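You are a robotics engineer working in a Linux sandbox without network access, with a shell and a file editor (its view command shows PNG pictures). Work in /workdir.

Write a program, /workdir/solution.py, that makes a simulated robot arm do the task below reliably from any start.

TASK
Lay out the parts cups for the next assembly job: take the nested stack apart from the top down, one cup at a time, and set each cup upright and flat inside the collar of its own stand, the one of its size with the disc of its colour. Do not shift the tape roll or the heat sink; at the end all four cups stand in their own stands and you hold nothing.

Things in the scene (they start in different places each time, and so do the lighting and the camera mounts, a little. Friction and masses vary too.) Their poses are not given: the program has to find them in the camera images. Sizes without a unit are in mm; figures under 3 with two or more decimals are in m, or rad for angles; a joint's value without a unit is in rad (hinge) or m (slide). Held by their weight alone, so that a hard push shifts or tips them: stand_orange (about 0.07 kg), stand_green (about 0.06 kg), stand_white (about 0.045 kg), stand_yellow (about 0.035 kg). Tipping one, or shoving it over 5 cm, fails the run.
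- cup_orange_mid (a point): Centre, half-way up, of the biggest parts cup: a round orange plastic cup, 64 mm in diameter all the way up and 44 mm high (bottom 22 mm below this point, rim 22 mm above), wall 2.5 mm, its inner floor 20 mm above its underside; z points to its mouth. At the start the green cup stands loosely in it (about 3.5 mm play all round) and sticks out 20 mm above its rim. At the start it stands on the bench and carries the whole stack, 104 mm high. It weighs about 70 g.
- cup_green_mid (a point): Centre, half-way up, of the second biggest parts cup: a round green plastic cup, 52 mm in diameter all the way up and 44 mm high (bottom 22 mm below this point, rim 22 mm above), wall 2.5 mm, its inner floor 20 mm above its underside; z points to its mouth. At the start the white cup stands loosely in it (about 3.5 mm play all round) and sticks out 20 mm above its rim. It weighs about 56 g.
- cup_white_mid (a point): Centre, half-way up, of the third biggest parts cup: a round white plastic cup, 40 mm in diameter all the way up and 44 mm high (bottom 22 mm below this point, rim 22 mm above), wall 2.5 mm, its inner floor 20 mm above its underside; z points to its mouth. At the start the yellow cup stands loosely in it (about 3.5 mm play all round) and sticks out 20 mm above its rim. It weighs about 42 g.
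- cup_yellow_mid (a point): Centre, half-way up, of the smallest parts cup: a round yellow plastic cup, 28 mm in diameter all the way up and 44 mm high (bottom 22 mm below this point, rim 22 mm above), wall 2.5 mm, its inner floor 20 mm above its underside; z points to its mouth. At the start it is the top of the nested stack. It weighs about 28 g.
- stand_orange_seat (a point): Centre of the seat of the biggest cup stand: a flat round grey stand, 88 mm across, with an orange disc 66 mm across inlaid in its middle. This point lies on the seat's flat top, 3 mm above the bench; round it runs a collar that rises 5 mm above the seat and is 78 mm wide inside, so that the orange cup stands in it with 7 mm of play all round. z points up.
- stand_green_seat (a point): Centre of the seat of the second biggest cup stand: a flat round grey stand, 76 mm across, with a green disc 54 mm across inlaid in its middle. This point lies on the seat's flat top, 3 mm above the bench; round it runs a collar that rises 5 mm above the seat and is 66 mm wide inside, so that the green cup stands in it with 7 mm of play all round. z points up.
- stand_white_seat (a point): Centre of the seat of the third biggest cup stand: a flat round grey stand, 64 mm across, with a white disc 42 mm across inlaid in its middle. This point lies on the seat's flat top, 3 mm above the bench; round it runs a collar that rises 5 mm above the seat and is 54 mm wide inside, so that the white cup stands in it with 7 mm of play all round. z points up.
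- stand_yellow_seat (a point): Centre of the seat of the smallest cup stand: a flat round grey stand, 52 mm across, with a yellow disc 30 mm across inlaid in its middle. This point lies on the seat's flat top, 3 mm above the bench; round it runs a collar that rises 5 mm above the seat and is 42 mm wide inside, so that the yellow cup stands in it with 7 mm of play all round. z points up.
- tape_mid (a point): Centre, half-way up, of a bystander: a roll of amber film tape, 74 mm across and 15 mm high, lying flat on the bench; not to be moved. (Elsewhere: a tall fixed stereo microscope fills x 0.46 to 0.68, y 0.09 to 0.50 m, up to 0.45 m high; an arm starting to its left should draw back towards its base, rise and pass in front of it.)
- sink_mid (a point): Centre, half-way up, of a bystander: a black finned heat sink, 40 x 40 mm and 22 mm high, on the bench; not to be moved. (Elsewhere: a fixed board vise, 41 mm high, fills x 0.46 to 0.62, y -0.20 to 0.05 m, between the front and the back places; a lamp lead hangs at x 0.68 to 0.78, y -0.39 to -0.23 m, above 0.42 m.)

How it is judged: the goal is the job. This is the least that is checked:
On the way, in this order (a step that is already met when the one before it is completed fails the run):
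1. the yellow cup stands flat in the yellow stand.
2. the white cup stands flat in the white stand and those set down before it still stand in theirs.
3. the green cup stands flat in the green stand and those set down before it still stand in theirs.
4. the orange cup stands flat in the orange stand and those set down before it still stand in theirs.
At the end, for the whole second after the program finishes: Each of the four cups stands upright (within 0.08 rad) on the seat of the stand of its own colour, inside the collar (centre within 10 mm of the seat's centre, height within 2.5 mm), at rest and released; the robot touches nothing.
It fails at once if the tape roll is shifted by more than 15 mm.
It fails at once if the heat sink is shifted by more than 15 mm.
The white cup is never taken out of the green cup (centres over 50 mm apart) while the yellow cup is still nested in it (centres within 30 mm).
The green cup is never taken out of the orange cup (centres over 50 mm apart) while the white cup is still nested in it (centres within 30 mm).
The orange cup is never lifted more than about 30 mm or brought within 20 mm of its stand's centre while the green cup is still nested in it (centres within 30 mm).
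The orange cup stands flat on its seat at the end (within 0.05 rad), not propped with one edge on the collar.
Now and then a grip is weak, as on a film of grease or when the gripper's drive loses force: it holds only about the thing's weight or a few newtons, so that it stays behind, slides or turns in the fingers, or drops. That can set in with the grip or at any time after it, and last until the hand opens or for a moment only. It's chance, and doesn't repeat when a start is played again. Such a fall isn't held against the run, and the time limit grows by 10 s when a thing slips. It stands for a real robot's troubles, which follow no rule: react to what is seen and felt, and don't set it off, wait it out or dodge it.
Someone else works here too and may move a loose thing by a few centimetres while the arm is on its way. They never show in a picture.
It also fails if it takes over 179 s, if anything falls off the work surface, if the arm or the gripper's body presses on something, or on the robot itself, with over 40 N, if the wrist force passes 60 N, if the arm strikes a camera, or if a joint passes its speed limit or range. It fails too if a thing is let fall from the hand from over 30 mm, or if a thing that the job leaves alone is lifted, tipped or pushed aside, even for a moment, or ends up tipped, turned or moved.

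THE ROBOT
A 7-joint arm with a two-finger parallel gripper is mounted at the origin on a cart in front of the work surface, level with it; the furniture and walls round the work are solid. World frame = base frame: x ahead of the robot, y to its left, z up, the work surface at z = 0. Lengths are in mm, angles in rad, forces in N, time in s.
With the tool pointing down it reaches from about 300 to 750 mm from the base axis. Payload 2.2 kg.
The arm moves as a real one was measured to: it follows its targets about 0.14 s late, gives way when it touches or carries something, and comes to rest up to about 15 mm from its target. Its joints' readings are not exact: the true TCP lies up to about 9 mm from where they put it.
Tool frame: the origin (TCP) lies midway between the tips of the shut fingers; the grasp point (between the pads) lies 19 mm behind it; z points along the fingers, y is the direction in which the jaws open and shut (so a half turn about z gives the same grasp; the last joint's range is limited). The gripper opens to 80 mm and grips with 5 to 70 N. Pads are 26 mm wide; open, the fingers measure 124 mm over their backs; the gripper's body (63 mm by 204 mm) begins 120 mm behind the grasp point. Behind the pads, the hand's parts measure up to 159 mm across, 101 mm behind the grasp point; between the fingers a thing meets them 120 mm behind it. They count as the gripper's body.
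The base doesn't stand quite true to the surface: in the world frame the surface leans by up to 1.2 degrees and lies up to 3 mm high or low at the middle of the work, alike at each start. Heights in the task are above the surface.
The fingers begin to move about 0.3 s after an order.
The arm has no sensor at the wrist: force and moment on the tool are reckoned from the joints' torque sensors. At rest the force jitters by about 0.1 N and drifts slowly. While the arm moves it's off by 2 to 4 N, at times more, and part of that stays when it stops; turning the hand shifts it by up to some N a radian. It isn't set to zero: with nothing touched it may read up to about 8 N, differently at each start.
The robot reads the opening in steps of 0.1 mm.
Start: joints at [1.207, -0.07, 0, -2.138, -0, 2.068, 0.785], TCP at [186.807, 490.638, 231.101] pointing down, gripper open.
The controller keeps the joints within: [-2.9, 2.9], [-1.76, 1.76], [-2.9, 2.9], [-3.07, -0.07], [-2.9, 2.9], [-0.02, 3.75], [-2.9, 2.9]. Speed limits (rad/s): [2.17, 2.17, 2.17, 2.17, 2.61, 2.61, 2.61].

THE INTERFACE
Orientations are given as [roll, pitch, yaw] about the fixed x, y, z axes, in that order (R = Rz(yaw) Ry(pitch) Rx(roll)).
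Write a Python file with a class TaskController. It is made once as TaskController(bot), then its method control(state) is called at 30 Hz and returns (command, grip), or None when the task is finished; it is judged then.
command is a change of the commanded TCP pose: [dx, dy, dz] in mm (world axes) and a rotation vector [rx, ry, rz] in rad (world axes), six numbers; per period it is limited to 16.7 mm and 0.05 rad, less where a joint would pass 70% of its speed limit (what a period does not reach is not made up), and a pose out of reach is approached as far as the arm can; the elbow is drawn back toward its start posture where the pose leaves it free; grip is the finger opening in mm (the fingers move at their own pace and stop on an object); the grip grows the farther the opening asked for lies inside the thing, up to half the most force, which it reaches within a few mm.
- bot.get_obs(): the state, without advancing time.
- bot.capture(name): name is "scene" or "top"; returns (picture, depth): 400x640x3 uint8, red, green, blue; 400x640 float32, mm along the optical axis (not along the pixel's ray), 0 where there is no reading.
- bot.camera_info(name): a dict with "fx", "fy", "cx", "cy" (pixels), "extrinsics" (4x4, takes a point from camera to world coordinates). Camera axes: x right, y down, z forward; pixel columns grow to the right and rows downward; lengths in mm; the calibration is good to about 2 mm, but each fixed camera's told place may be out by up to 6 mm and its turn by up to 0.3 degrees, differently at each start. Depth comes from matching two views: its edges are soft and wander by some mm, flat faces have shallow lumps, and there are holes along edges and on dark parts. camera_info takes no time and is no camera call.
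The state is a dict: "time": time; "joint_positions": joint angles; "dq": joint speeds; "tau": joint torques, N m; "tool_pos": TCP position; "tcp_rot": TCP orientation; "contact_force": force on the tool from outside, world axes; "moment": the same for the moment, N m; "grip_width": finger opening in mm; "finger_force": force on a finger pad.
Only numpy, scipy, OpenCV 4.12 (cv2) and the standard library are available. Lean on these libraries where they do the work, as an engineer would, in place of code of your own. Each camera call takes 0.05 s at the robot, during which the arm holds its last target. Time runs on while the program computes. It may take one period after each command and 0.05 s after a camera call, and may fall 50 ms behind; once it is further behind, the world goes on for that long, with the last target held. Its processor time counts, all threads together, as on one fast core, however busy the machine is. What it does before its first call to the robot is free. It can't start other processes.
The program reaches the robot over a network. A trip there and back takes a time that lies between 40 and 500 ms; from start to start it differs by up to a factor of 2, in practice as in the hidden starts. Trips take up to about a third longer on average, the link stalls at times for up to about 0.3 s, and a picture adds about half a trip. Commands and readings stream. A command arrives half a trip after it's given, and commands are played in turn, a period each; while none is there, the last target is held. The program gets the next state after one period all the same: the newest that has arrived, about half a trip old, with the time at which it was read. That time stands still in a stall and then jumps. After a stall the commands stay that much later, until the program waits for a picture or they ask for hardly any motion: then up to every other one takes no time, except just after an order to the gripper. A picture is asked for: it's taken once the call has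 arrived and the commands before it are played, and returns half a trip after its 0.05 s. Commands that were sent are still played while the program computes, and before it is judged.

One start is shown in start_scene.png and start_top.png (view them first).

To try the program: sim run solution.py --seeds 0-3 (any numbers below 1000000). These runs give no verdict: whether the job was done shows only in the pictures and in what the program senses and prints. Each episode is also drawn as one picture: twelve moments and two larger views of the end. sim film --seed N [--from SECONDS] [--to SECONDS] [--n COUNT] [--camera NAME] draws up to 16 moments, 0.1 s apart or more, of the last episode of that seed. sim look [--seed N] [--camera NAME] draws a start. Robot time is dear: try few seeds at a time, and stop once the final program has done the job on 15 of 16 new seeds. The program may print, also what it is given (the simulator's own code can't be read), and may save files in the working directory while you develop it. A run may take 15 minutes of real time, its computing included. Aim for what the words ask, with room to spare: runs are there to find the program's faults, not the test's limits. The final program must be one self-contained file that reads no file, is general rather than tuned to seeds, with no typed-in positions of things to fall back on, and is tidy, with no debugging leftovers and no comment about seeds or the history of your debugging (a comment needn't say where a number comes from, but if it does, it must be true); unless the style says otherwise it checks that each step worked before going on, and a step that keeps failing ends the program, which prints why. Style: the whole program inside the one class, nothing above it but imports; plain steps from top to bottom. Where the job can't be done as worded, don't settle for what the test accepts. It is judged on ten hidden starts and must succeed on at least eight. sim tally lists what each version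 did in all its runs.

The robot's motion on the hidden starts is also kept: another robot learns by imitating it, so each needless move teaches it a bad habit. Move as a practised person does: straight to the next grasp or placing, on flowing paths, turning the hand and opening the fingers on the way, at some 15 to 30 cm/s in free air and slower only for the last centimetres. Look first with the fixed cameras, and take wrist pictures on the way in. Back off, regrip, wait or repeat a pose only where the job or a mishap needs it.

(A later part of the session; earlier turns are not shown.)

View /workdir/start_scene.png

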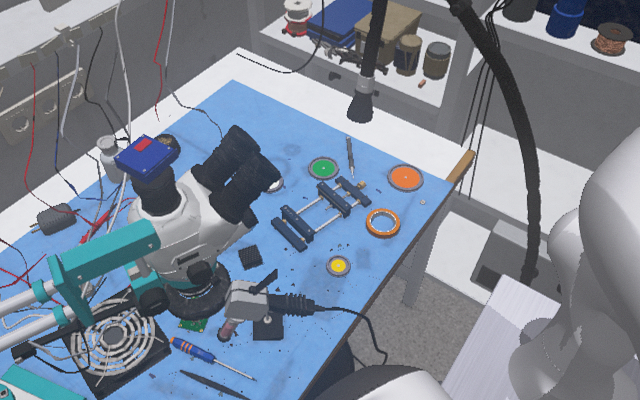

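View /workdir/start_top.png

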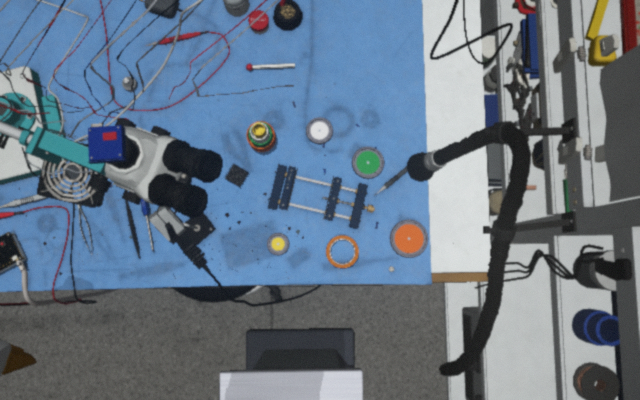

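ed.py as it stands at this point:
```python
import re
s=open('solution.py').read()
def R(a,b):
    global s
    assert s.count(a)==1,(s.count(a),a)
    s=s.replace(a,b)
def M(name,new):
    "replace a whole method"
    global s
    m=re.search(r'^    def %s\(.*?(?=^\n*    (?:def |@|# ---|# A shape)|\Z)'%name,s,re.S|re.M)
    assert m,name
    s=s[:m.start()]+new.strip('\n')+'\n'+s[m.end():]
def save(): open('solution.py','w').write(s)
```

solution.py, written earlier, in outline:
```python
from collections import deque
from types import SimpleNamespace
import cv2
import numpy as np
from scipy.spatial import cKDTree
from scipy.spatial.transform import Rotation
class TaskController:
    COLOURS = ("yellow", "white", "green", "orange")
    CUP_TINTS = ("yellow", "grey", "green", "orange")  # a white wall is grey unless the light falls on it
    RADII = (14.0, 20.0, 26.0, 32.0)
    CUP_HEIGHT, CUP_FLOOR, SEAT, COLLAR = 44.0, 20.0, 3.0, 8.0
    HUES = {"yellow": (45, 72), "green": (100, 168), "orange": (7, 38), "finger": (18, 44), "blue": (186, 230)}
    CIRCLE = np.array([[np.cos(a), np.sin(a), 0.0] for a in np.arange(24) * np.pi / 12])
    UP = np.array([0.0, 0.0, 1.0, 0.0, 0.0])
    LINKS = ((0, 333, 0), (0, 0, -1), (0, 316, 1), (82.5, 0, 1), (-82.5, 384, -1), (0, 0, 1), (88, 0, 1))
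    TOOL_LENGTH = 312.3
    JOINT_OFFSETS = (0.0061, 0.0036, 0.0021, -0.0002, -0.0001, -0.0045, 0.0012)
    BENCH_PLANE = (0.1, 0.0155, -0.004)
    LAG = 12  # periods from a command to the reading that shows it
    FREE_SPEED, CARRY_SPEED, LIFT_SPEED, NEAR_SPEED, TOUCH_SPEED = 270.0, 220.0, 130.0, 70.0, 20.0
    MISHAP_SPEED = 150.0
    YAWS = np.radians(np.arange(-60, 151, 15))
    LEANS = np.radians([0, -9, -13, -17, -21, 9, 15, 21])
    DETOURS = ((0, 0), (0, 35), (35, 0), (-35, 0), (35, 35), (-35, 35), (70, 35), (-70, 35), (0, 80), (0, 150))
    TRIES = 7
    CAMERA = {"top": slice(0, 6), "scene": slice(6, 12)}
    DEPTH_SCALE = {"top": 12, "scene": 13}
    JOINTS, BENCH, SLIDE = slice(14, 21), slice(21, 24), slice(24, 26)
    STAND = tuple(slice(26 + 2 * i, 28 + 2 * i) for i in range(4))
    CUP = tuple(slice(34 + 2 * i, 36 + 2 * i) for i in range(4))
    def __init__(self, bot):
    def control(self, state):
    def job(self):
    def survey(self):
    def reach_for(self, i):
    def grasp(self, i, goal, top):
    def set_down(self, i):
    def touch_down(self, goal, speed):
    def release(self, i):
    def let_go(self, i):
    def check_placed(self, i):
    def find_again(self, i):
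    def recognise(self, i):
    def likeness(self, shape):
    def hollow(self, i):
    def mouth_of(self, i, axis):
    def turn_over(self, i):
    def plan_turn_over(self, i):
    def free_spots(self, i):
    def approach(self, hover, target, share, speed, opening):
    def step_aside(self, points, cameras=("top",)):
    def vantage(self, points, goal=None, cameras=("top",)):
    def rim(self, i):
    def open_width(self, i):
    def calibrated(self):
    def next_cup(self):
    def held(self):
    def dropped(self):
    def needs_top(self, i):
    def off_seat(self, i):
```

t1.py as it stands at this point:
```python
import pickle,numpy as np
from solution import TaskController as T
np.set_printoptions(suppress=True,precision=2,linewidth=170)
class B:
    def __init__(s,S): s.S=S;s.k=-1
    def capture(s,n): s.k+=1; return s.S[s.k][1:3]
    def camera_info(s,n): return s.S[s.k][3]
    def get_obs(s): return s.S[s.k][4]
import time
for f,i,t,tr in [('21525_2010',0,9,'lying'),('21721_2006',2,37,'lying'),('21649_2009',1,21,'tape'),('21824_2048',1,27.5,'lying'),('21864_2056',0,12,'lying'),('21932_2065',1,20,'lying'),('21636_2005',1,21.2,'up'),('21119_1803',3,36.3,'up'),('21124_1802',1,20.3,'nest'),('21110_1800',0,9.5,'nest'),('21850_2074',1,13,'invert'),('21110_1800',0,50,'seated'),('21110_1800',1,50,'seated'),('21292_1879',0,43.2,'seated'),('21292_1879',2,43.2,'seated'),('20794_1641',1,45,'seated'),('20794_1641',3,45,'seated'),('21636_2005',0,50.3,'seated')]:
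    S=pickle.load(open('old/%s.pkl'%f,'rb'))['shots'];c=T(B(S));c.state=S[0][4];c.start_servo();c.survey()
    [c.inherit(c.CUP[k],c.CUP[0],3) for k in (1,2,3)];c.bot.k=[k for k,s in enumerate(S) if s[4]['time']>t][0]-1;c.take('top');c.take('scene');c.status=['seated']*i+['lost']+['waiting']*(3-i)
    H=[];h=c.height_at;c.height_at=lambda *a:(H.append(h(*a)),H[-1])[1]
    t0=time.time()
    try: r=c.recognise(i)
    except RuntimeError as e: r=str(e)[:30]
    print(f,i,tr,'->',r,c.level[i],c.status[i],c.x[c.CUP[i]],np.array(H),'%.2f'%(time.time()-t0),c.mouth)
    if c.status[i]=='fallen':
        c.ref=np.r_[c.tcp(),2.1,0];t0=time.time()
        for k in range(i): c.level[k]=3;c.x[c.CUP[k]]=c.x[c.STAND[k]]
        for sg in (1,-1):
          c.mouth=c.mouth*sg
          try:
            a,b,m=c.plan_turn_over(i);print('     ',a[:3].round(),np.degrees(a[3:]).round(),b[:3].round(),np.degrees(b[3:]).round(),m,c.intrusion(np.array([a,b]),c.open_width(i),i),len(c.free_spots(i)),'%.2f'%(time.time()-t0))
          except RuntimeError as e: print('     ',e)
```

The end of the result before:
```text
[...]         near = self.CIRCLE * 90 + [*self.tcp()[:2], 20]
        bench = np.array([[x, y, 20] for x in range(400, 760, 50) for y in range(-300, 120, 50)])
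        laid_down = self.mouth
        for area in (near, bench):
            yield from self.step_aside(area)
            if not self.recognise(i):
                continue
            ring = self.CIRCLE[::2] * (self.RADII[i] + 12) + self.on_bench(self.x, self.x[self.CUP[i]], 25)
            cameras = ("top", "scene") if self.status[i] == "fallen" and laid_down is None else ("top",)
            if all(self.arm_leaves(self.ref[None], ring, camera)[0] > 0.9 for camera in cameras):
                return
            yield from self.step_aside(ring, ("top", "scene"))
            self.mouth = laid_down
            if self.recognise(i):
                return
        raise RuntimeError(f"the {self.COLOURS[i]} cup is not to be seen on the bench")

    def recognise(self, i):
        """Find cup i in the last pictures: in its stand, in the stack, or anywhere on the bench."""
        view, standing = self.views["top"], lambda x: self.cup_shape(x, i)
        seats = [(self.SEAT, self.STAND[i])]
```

```bash
cd /workdir && python t1.py > /tmp/new.txt 2>&1; sed 's/from solution import/from old.sol_v9 import/' t1.py > t1o.py; python t1o.py > /tmp/old.txt 2>&1; diff <(grep -- '->' /tmp/old.txt | cut -d'[' -f1) <(grep -- '->' /tmp/new.txt| cut -d'[' -f1) && echo same; cat t1.py | head -40
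```

```text
1c1
< 21525_2010 0 lying -> True 0.0 waiting 
---
> 21525_2010 0 lying -> True 0.0 fallen 
import pickle,numpy as np
from solution import TaskController as T
np.set_printoptions(suppress=True,precision=2,linewidth=170)
class B:
    def __init__(s,S): s.S=S;s.k=-1
    def capture(s,n): s.k+=1; return s.S[s.k][1:3]
    def camera_info(s,n): return s.S[s.k][3]
    def get_obs(s): return s.S[s.k][4]
import time
for f,i,t,tr in [('21525_2010',0,9,'lying'),('21721_2006',2,37,'lying'),('21649_2009',1,21,'tape'),('21824_2048',1,27.5,'lying'),('21864_2056',0,12,'lying'),('21932_2065',1,20,'lying'),('21636_2005',1,21.2,'up'),('21119_1803',3,36.3,'up'),('21124_1802',1,20.3,'nest'),('21110_1800',0,9.5,'nest'),('21850_2074',1,13,'invert'),('21110_1800',0,50,'seated'),('21110_1800',1,50,'seated'),('21292_1879',0,43.2,'seated'),('21292_1879',2,43.2,'seated'),('20794_1641',1,45,'seated'),('20794_1641',3,45,'seated'),('21636_2005',0,50.3,'seated')]:
    S=pickle.load(open('old/%s.pkl'%f,'rb'))['shots'];c=T(B(S));c.state=S[0][4];c.start_servo();c.survey()
    [c.inherit(c.CUP[k],c.CUP[0],3) for k in (1,2,3)];c.bot.k=[k for k,s in enumerate(S) if s[4]['time']>t][0]-1;c.take('top');c.take('scene');c.status=['seated']*i+['lost']+['waiting']*(3-i)
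    H=[];h=c.height_at;c.height_at=lambda *a:(H.append(h(*a)),H[-1])[1]
    t0=time.time()
    try: r=c.recognise(i)
    except RuntimeError as e: r=str(e)[:30]
    print(f,i,tr,'->',r,c.level[i],c.status[i],c.x[c.CUP[i]],np.array(H),'%.2f'%(time.time()-t0),c.mouth)
    if c.status[i]=='fallen':
        c.ref=np.r_[c.tcp(),2.1,0];t0=time.time()
        for k in range(i): c.level[k]=3;c.x[c.CUP[k]]=c.x[c.STAND[k]]
        for sg in (1,-1):
          c.mouth=c.mouth*sg
          try:
            a,b,m=c.plan_turn_over(i);print('     ',a[:3].round(),np.degrees(a[3:]).round(),b[:3].round(),np.degrees(b[3:]).round(),m,c.intrusion(np.array([a,b]),c.open_width(i),i),len(c.free_spots(i)),'%.2f'%(time.time()-t0))
          except RuntimeError as e: print('     ',e)
```

```bash
cd /workdir && python - <<'EOF'
from ed import *
R("self.inherit(self.CUP[i], self.CUP[i], 4.0)","self.doubt(self.CUP[i], 4.0)")
R("self.inherit(self.CUP[i], self.CUP[i], 3.0)","self.doubt(self.CUP[i], 3.0)")
R('''        self.P[:, unknown] = self.P[:, source]
        self.P[unknown, unknown] += np.eye(2) * spread ** 2
''','''        self.P[:, unknown] = self.P[:, source]
        self.doubt(unknown, spread)

    def doubt(self, unknown, spread):
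        self.P[unknown, unknown] += np.eye(2) * spread ** 2
''')
R('''        self.views = {}  # each camera's last picture
''','''        self.first_views, self.views = {}, {}  # each camera's first and last picture
''')
save()
EOF
awk 'length>120' solution.py; md5sum solution.py; sim run solution.py --seeds 100-103
```

```text
e78b80b573c4e4c99e1d5e065a90d3df  solution.py
seed 100: ran (43.64 s, 0.57 s of it while the program computed)
  peaks (forces smoothed over 0.04 s; joint_speed as a share of its limit): {'wrist_N': 6.26, 'joint_speed': 0.56}
  printed:
    All four cups stand in their stands.
seed 101: ran (41.53 s, 0.49 s of it while the program computed)
  peaks (forces smoothed over 0.04 s; joint_speed as a share of its limit): {'wrist_N': 10.28, 'joint_speed': 0.5}
  printed:
    All four cups stand in their stands.
seed 102: ran (46.98 s, 0.53 s of it while the program computed)
  peaks (forces smoothed over 0.04 s; joint_speed as a share of its limit): {'wrist_N': 7.92, 'joint_speed': 0.69}; upsets: ['stand_yellow was moved 26 mm at 2.9 s']
  printed:
    All four cups stand in their stands.
seed 103: ran (56.67 s, 0.47 s of it while the program computed)
  peaks (forces smoothed over 0.04 s; joint_speed as a share of its limit): {'wrist_N': 7.03, 'joint_speed': 0.52}; upsets: ['stand_yellow was moved 18 mm at 4.0 s']
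  printed:
    The yellow cup slipped out of the fingers.
    The yellow cup slipped out of the fingers.
    All four cups stand in their stands.
seed 100 drawn, picture: /workdir/pics/film_52_100.png
seed 101 drawn, picture: /workdir/pics/film_52_101.png
seed 102 drawn, picture: /workdir/pics/film_52_102.png
seed 103 drawn, picture: /workdir/pics/film_52_103.png
4 run
```

```bash
cd /workdir && sim run solution.py --seeds 104-109; cat > ends.py <<'EOF'
import cv2,numpy as np,sys,glob
T=[]
for s in sys.argv[1:]:
    im=cv2.imread(sorted(glob.glob('pics/film_*_%s.png'%s))[-1])
    a=im[675+110:675+370,150:450]; b=im[675+130:675+390,600+160:600+460]
    o=cv2.resize(np.hstack([a,b]),None,fx=1.55,fy=1.55,interpolation=cv2.INTER_CUBIC);cv2.putText(o,s,(4,24),0,.9,(0,0,255),2);T.append(o)
if len(T)%2:T.append(T[0]*0)
cv2.imwrite('o.png',np.vstack([np.hstack(T[i:i+2]) for i in range(0,len(T),2)]))
EOF
python ends.py 100 101 102 103 104 105 106 107
```

View /workdir/o.png

```text
seed 104: ran (48.47 s, 0.44 s of it while the program computed)
  peaks (forces smoothed over 0.04 s; joint_speed as a share of its limit): {'wrist_N': 9.98, 'joint_speed': 0.61}
  printed:
    All four cups stand in their stands.
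seed 105: ran (43.36 s, 0.35 s of it while the program computed)
  peaks (forces smoothed over 0.04 s; joint_speed as a share of its limit): {'wrist_N': 8.12, 'joint_speed': 0.48}; upsets: ['stand_yellow was moved 29 mm at 4.1 s']
  printed:
    All four cups stand in their stands.
seed 106: ran (45.53 s, 0.35 s of it while the program computed)
  peaks (forces smoothed over 0.04 s; joint_speed as a share of its limit): {'wrist_N': 11.69, 'joint_speed': 0.51}
  printed:
    All four cups stand in their stands.
seed 107: ran (43.22 s, 0.38 s of it while the program computed)
  peaks (forces smoothed over 0.04 s; joint_speed as a share of its limit): {'wrist_N': 7.21, 'joint_speed': 0.55}
  printed:
    All four cups stand in their stands.
seed 108: ran (46.09 s, 0.69 s of it while the program computed)
  peaks (forces smoothed over 0.04 s; joint_speed as a share of its limit): {'wrist_N': 8.88, 'joint_speed': 0.55}; upsets: ['stand_yellow was moved 27 mm at 8.5 s']
  printed:
    All four cups stand in their stands.
seed 109: ran (44.02 s, 0.42 s of it while the program computed)
  peaks (forces smoothed over 0.04 s; joint_speed as a share of its limit): {'wrist_N': 7.9, 'joint_speed': 0.56}
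  printed:
    All four cups stand in their stands.
seed 104 drawn, picture: /workdir/pics/film_58_104.png
seed 105 drawn, picture: /workdir/pics/film_58_105.png
seed 106 drawn, picture: /workdir/pics/film_58_106.png
seed 107 drawn, picture: /workdir/pics/film_58_107.png
seed 108 drawn, picture: /workdir/pics/film_58_108.png
seed 109 drawn, picture: /workdir/pics/film_58_109.png
6 run
```

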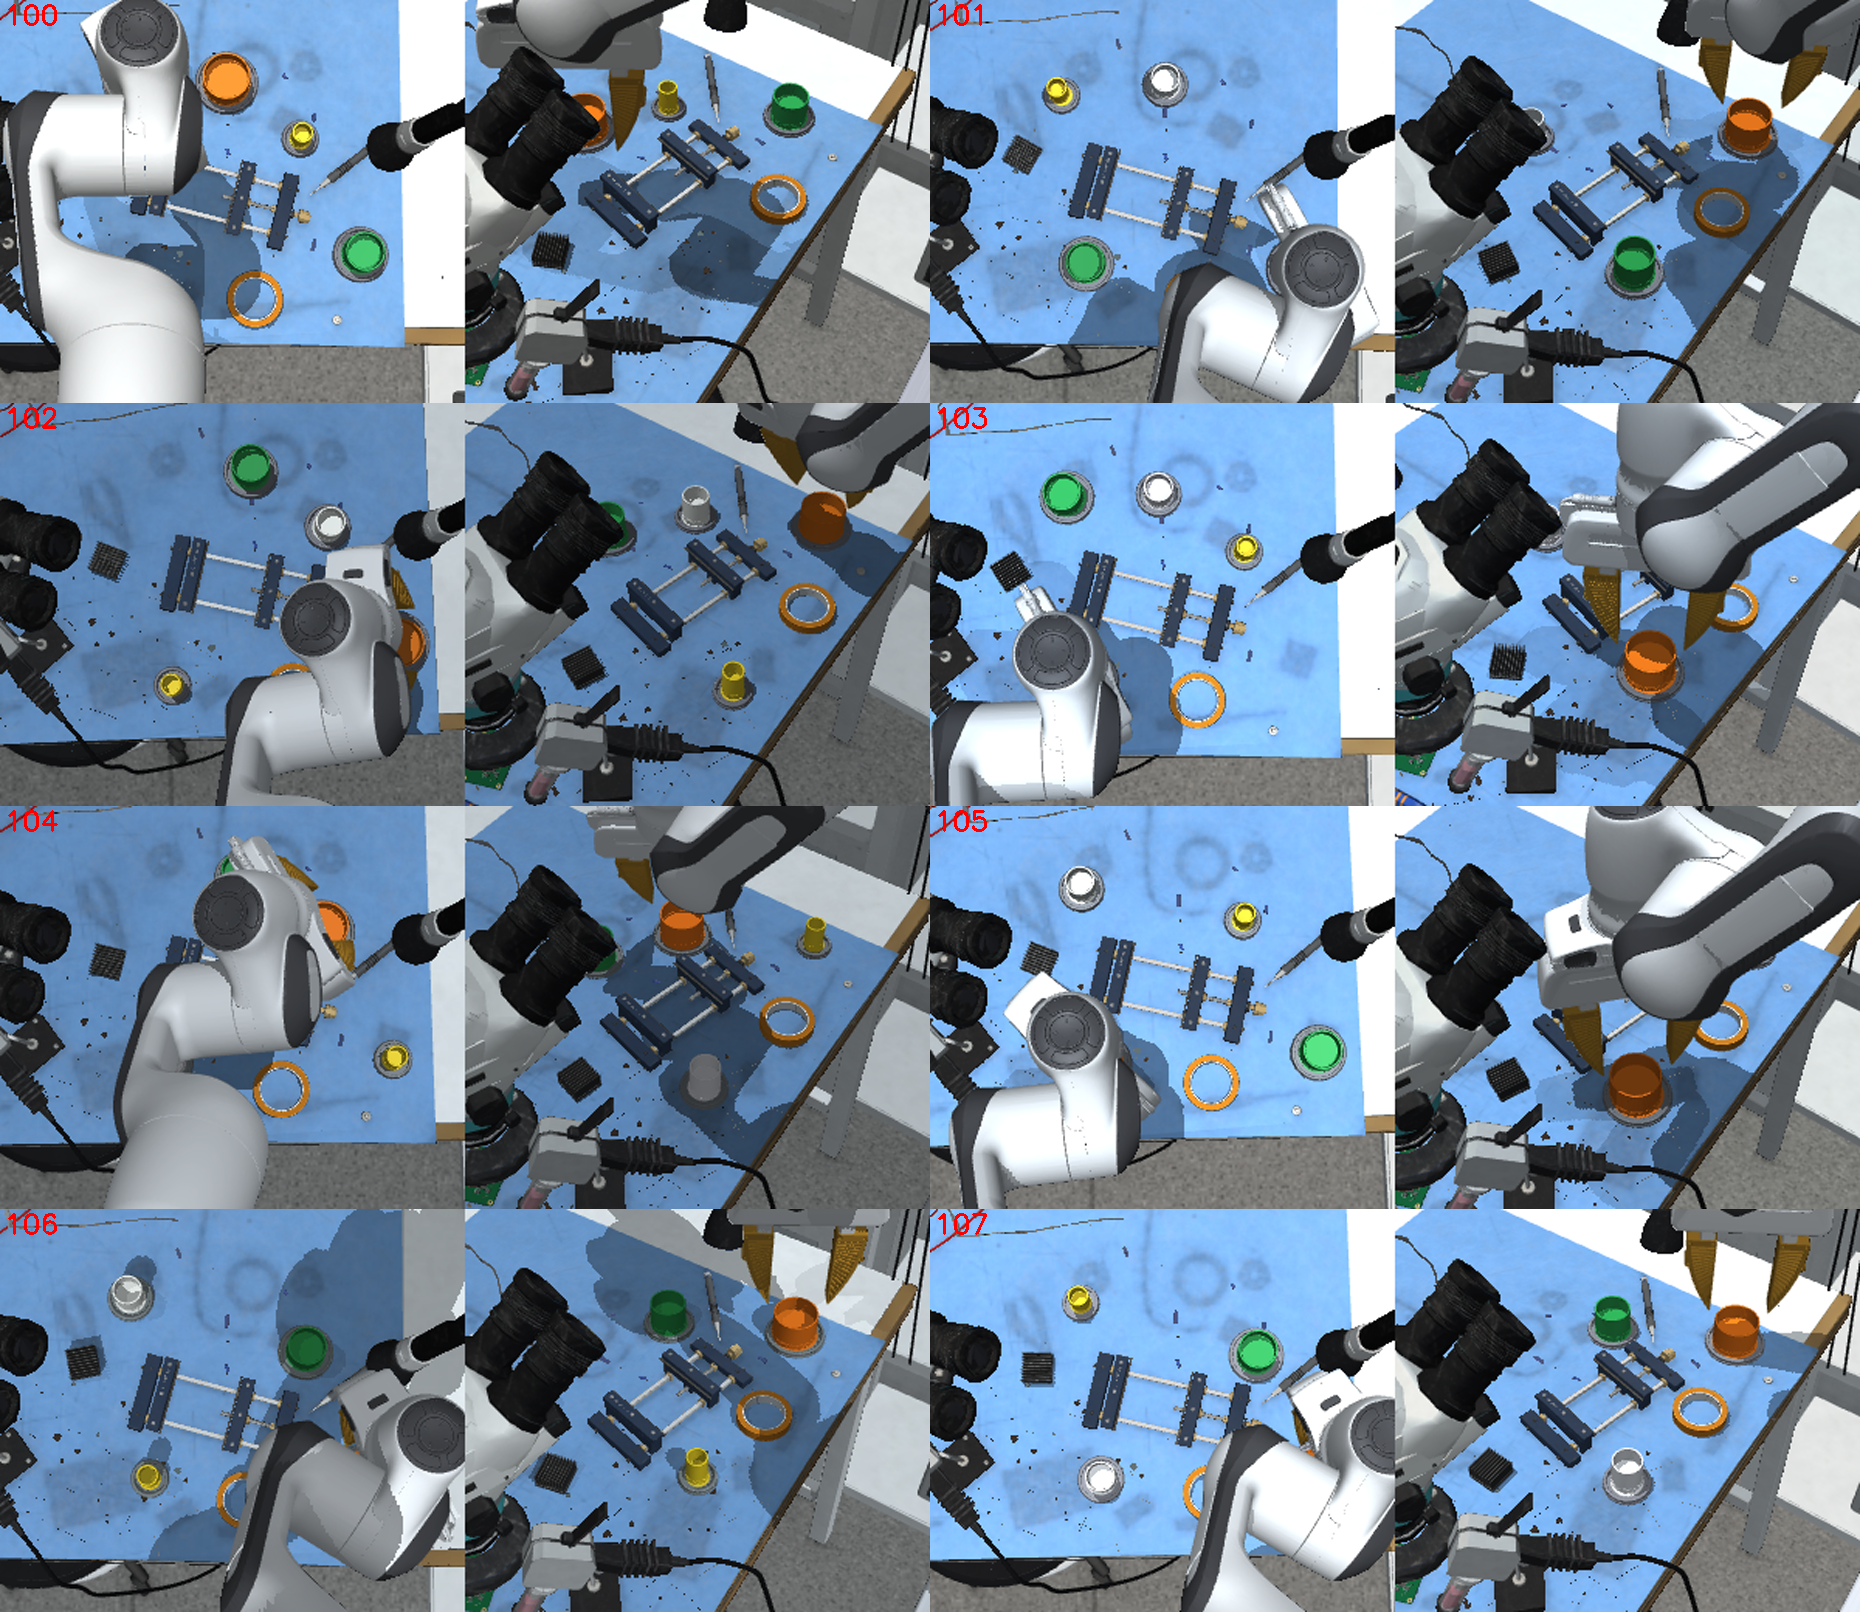

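```bash
cd /workdir && sim film --seed 100 --from 36 --to 41 --n 4 --camera top; sim run solution.py --seeds 110-115; python ends.py 108 109 110 111 112 113 114 115; ls -t pics | grep _100
```

View /workdir/o.png

```text
picture: /workdir/pics/part_0_100.png
seed 110: ran (46.03 s, 0.7 s of it while the program computed)
  peaks (forces smoothed over 0.04 s; joint_speed as a share of its limit): {'wrist_N': 6.41, 'joint_speed': 0.48}
  printed:
    All four cups stand in their stands.
seed 111: ran (43.42 s, 0.3 s of it while the program computed)
  peaks (forces smoothed over 0.04 s; joint_speed as a share of its limit): {'wrist_N': 8.84, 'joint_speed': 0.48}
  printed:
    All four cups stand in their stands.
seed 112: ran (53.93 s, 0.25 s of it while the program computed)
  peaks (forces smoothed over 0.04 s; joint_speed as a share of its limit): {'wrist_N': 9.01, 'joint_speed': 0.55}
  printed:
    The yellow cup slipped out of the fingers.
    All four cups stand in their stands.
seed 113: ran (46.6 s, 0.72 s of it while the program computed)
  peaks (forces smoothed over 0.04 s; joint_speed as a share of its limit): {'wrist_N': 7.65, 'joint_speed': 0.49}
  printed:
    All four cups stand in their stands.
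seed 114: stopped at 8.83 s: the arm or the gripper's body pressed on something with over 40 N (arm wrist2 on bench_psu_c0) (8.83 s, 0.31 s of it while the program computed)
  peaks (forces smoothed over 0.04 s; joint_speed as a share of its limit): {'wrist_N': 8.29, 'joint_speed': 0.59}
seed 115: ran (45.64 s, 0.26 s of it while the program computed)
  peaks (forces smoothed over 0.04 s; joint_speed as a share of its limit): {'wrist_N': 6.74, 'joint_speed': 0.47}
  printed:
    The orange cup slipped out of the fingers.
    All four cups stand in their stands.
seed 110 drawn, picture: /workdir/pics/film_64_110.png
seed 111 drawn, picture: /workdir/pics/film_64_111.png
seed 112 drawn, picture: /workdir/pics/film_64_112.png
seed 113 drawn, picture: /workdir/pics/film_64_113.png
seed 114 drawn, picture: /workdir/pics/film_64_114.png
seed 115 drawn, picture: /workdir/pics/film_64_115.png
6 run
part_0_100.png
film_52_100.png
```

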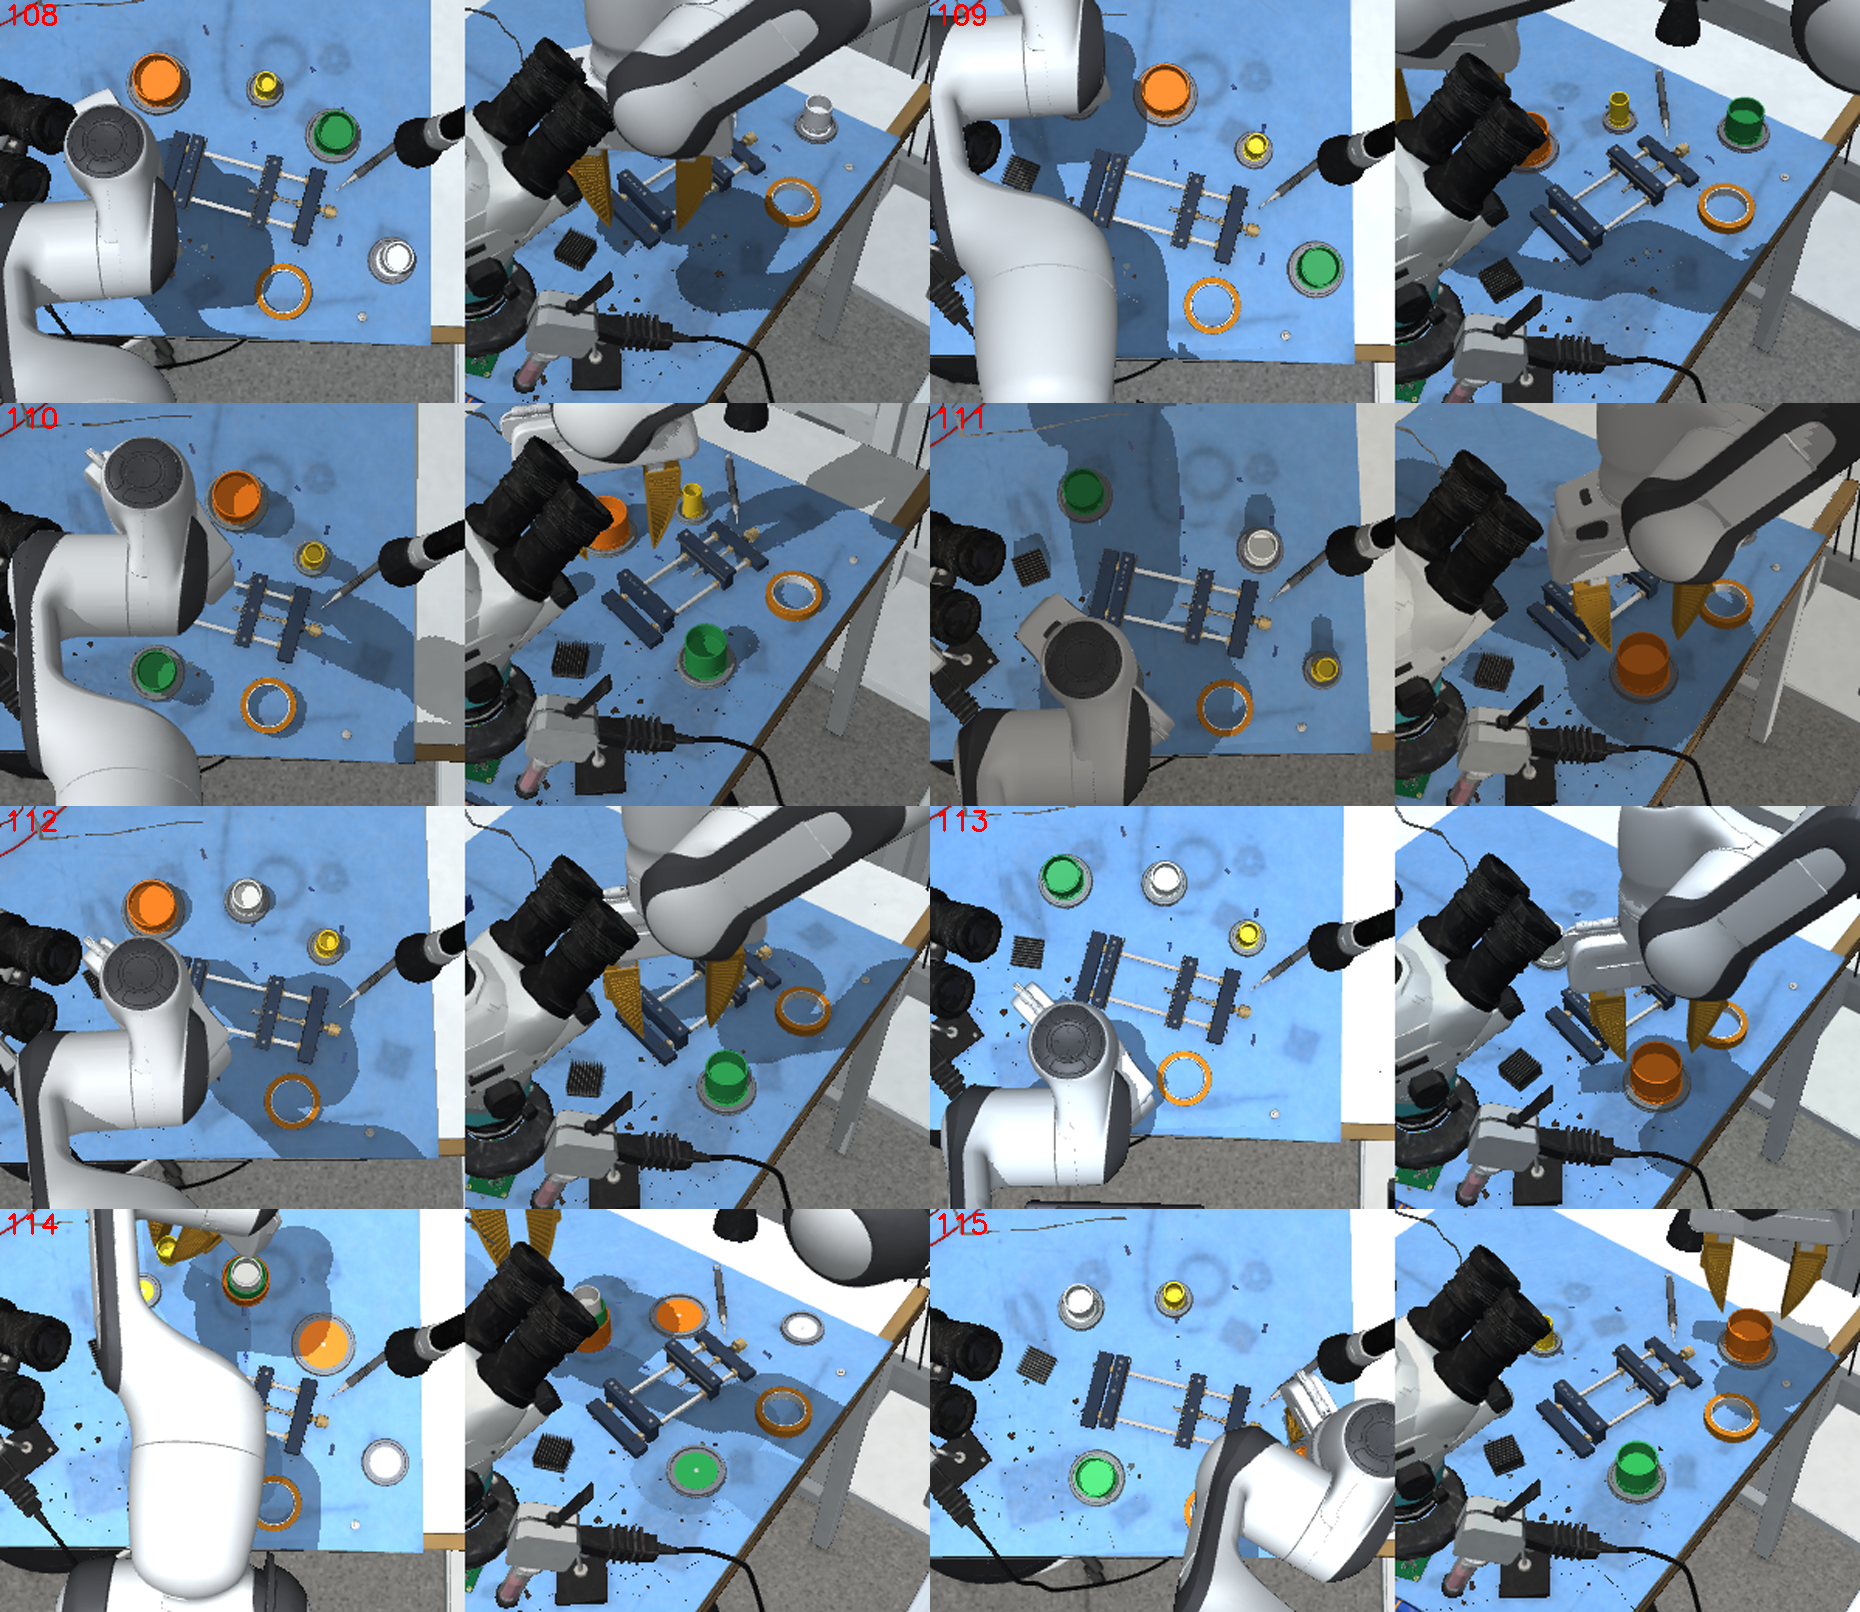

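View /workdir/pics/film_64_114.png

```bash
cd /workdir && cat > t4.py <<'EOF'
import pickle,glob,numpy as np,cv2
from solution import TaskController as T
import matplotlib; matplotlib.use('Agg'); import matplotlib.pyplot as plt
class B:
    def __init__(s,D): s.D=D
    def capture(s,n): return s.D[n][0]
    def camera_info(s,n): return s.D[n+'_i']
    def get_obs(s): return s.D['st']
D=pickle.load(open('d/p0_880.pkl','rb'));c=T(B(D));c.state=D['st'];c.start_servo();c.survey()
fig,ax=plt.subplots(2,2,figsize=(18,14))
for n,col in(('top','r'),('scene','b')):
    v=c.views[n];print(n,v.info['extrinsics'][:3,3]);P=c.cloud(v,v.depth<2500)[0];P=P[(P[:,2]>150)&(P[:,0]>600)&(P[:,0]<1300)&(abs(P[:,1])<500)]
    ax[0,0].plot(P[:,0],P[:,1],col+'.',ms=1);Q=P[abs(P[:,1]-0)<150];ax[0,1].plot(Q[:,0],Q[:,2],col+'.',ms=1)
ax[1,0].imshow(c.views['top'].rgb);ax[1,1].imshow(c.views['scene'].rgb)
for a in ax[0]:a.grid();a.set_aspect(1)
plt.tight_layout();plt.savefig('o2.png',dpi=90)
EOF
python t4.py
```

View /workdir/o2.png

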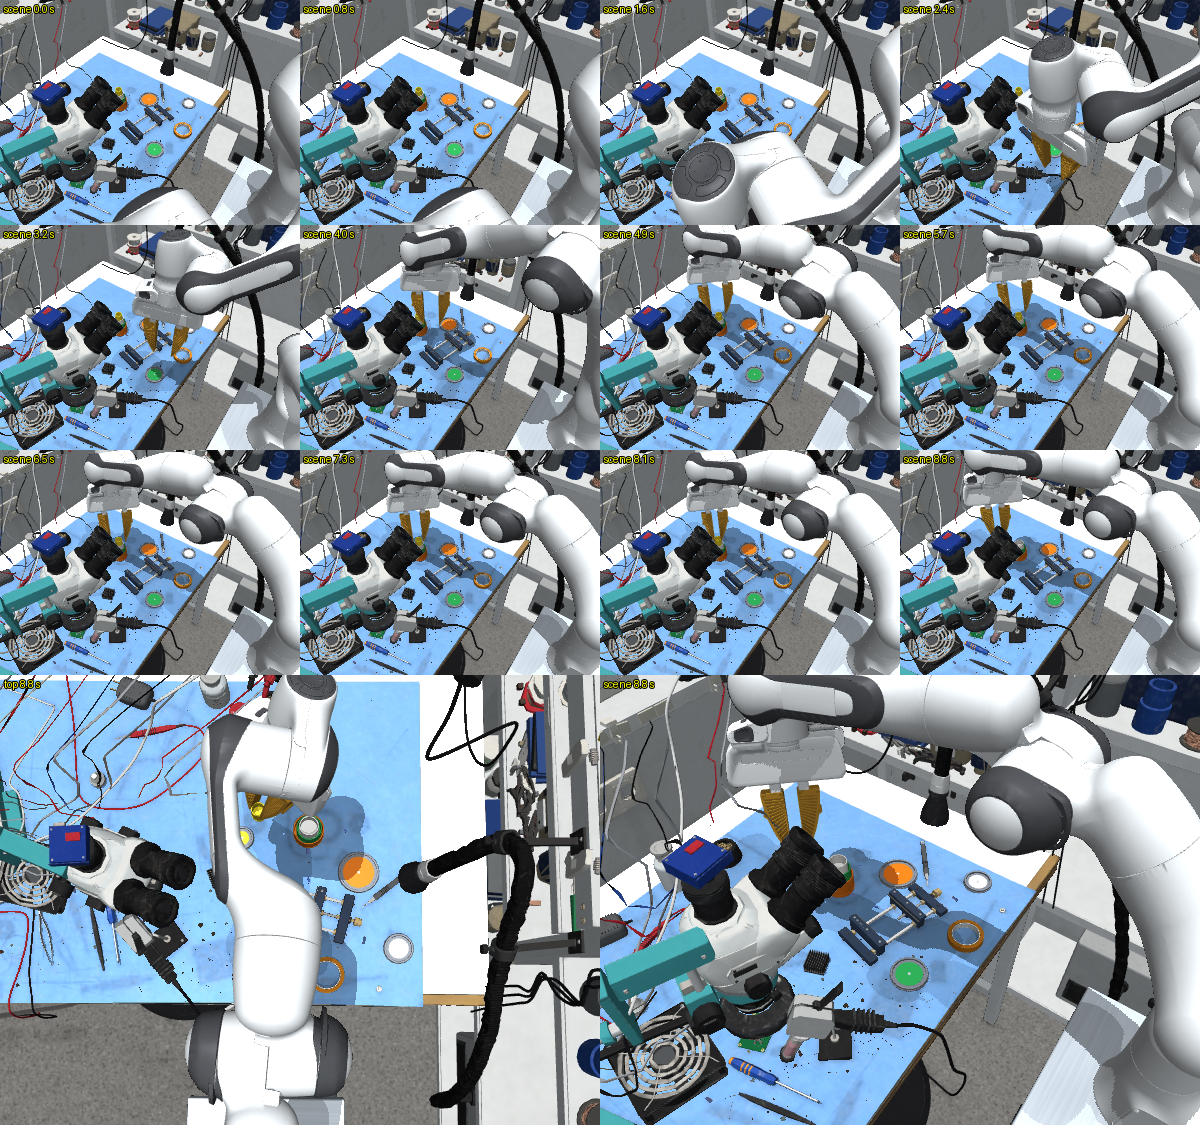

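```text
Traceback (most recent call last):
  File "/workdir/t4.py", line 3, in <module>
    import matplotlib; matplotlib.use('Agg'); import matplotlib.pyplot as plt
    ^^^^^^^^^^^^^^^^^
ModuleNotFoundError: No module named 'matplotlib'
```

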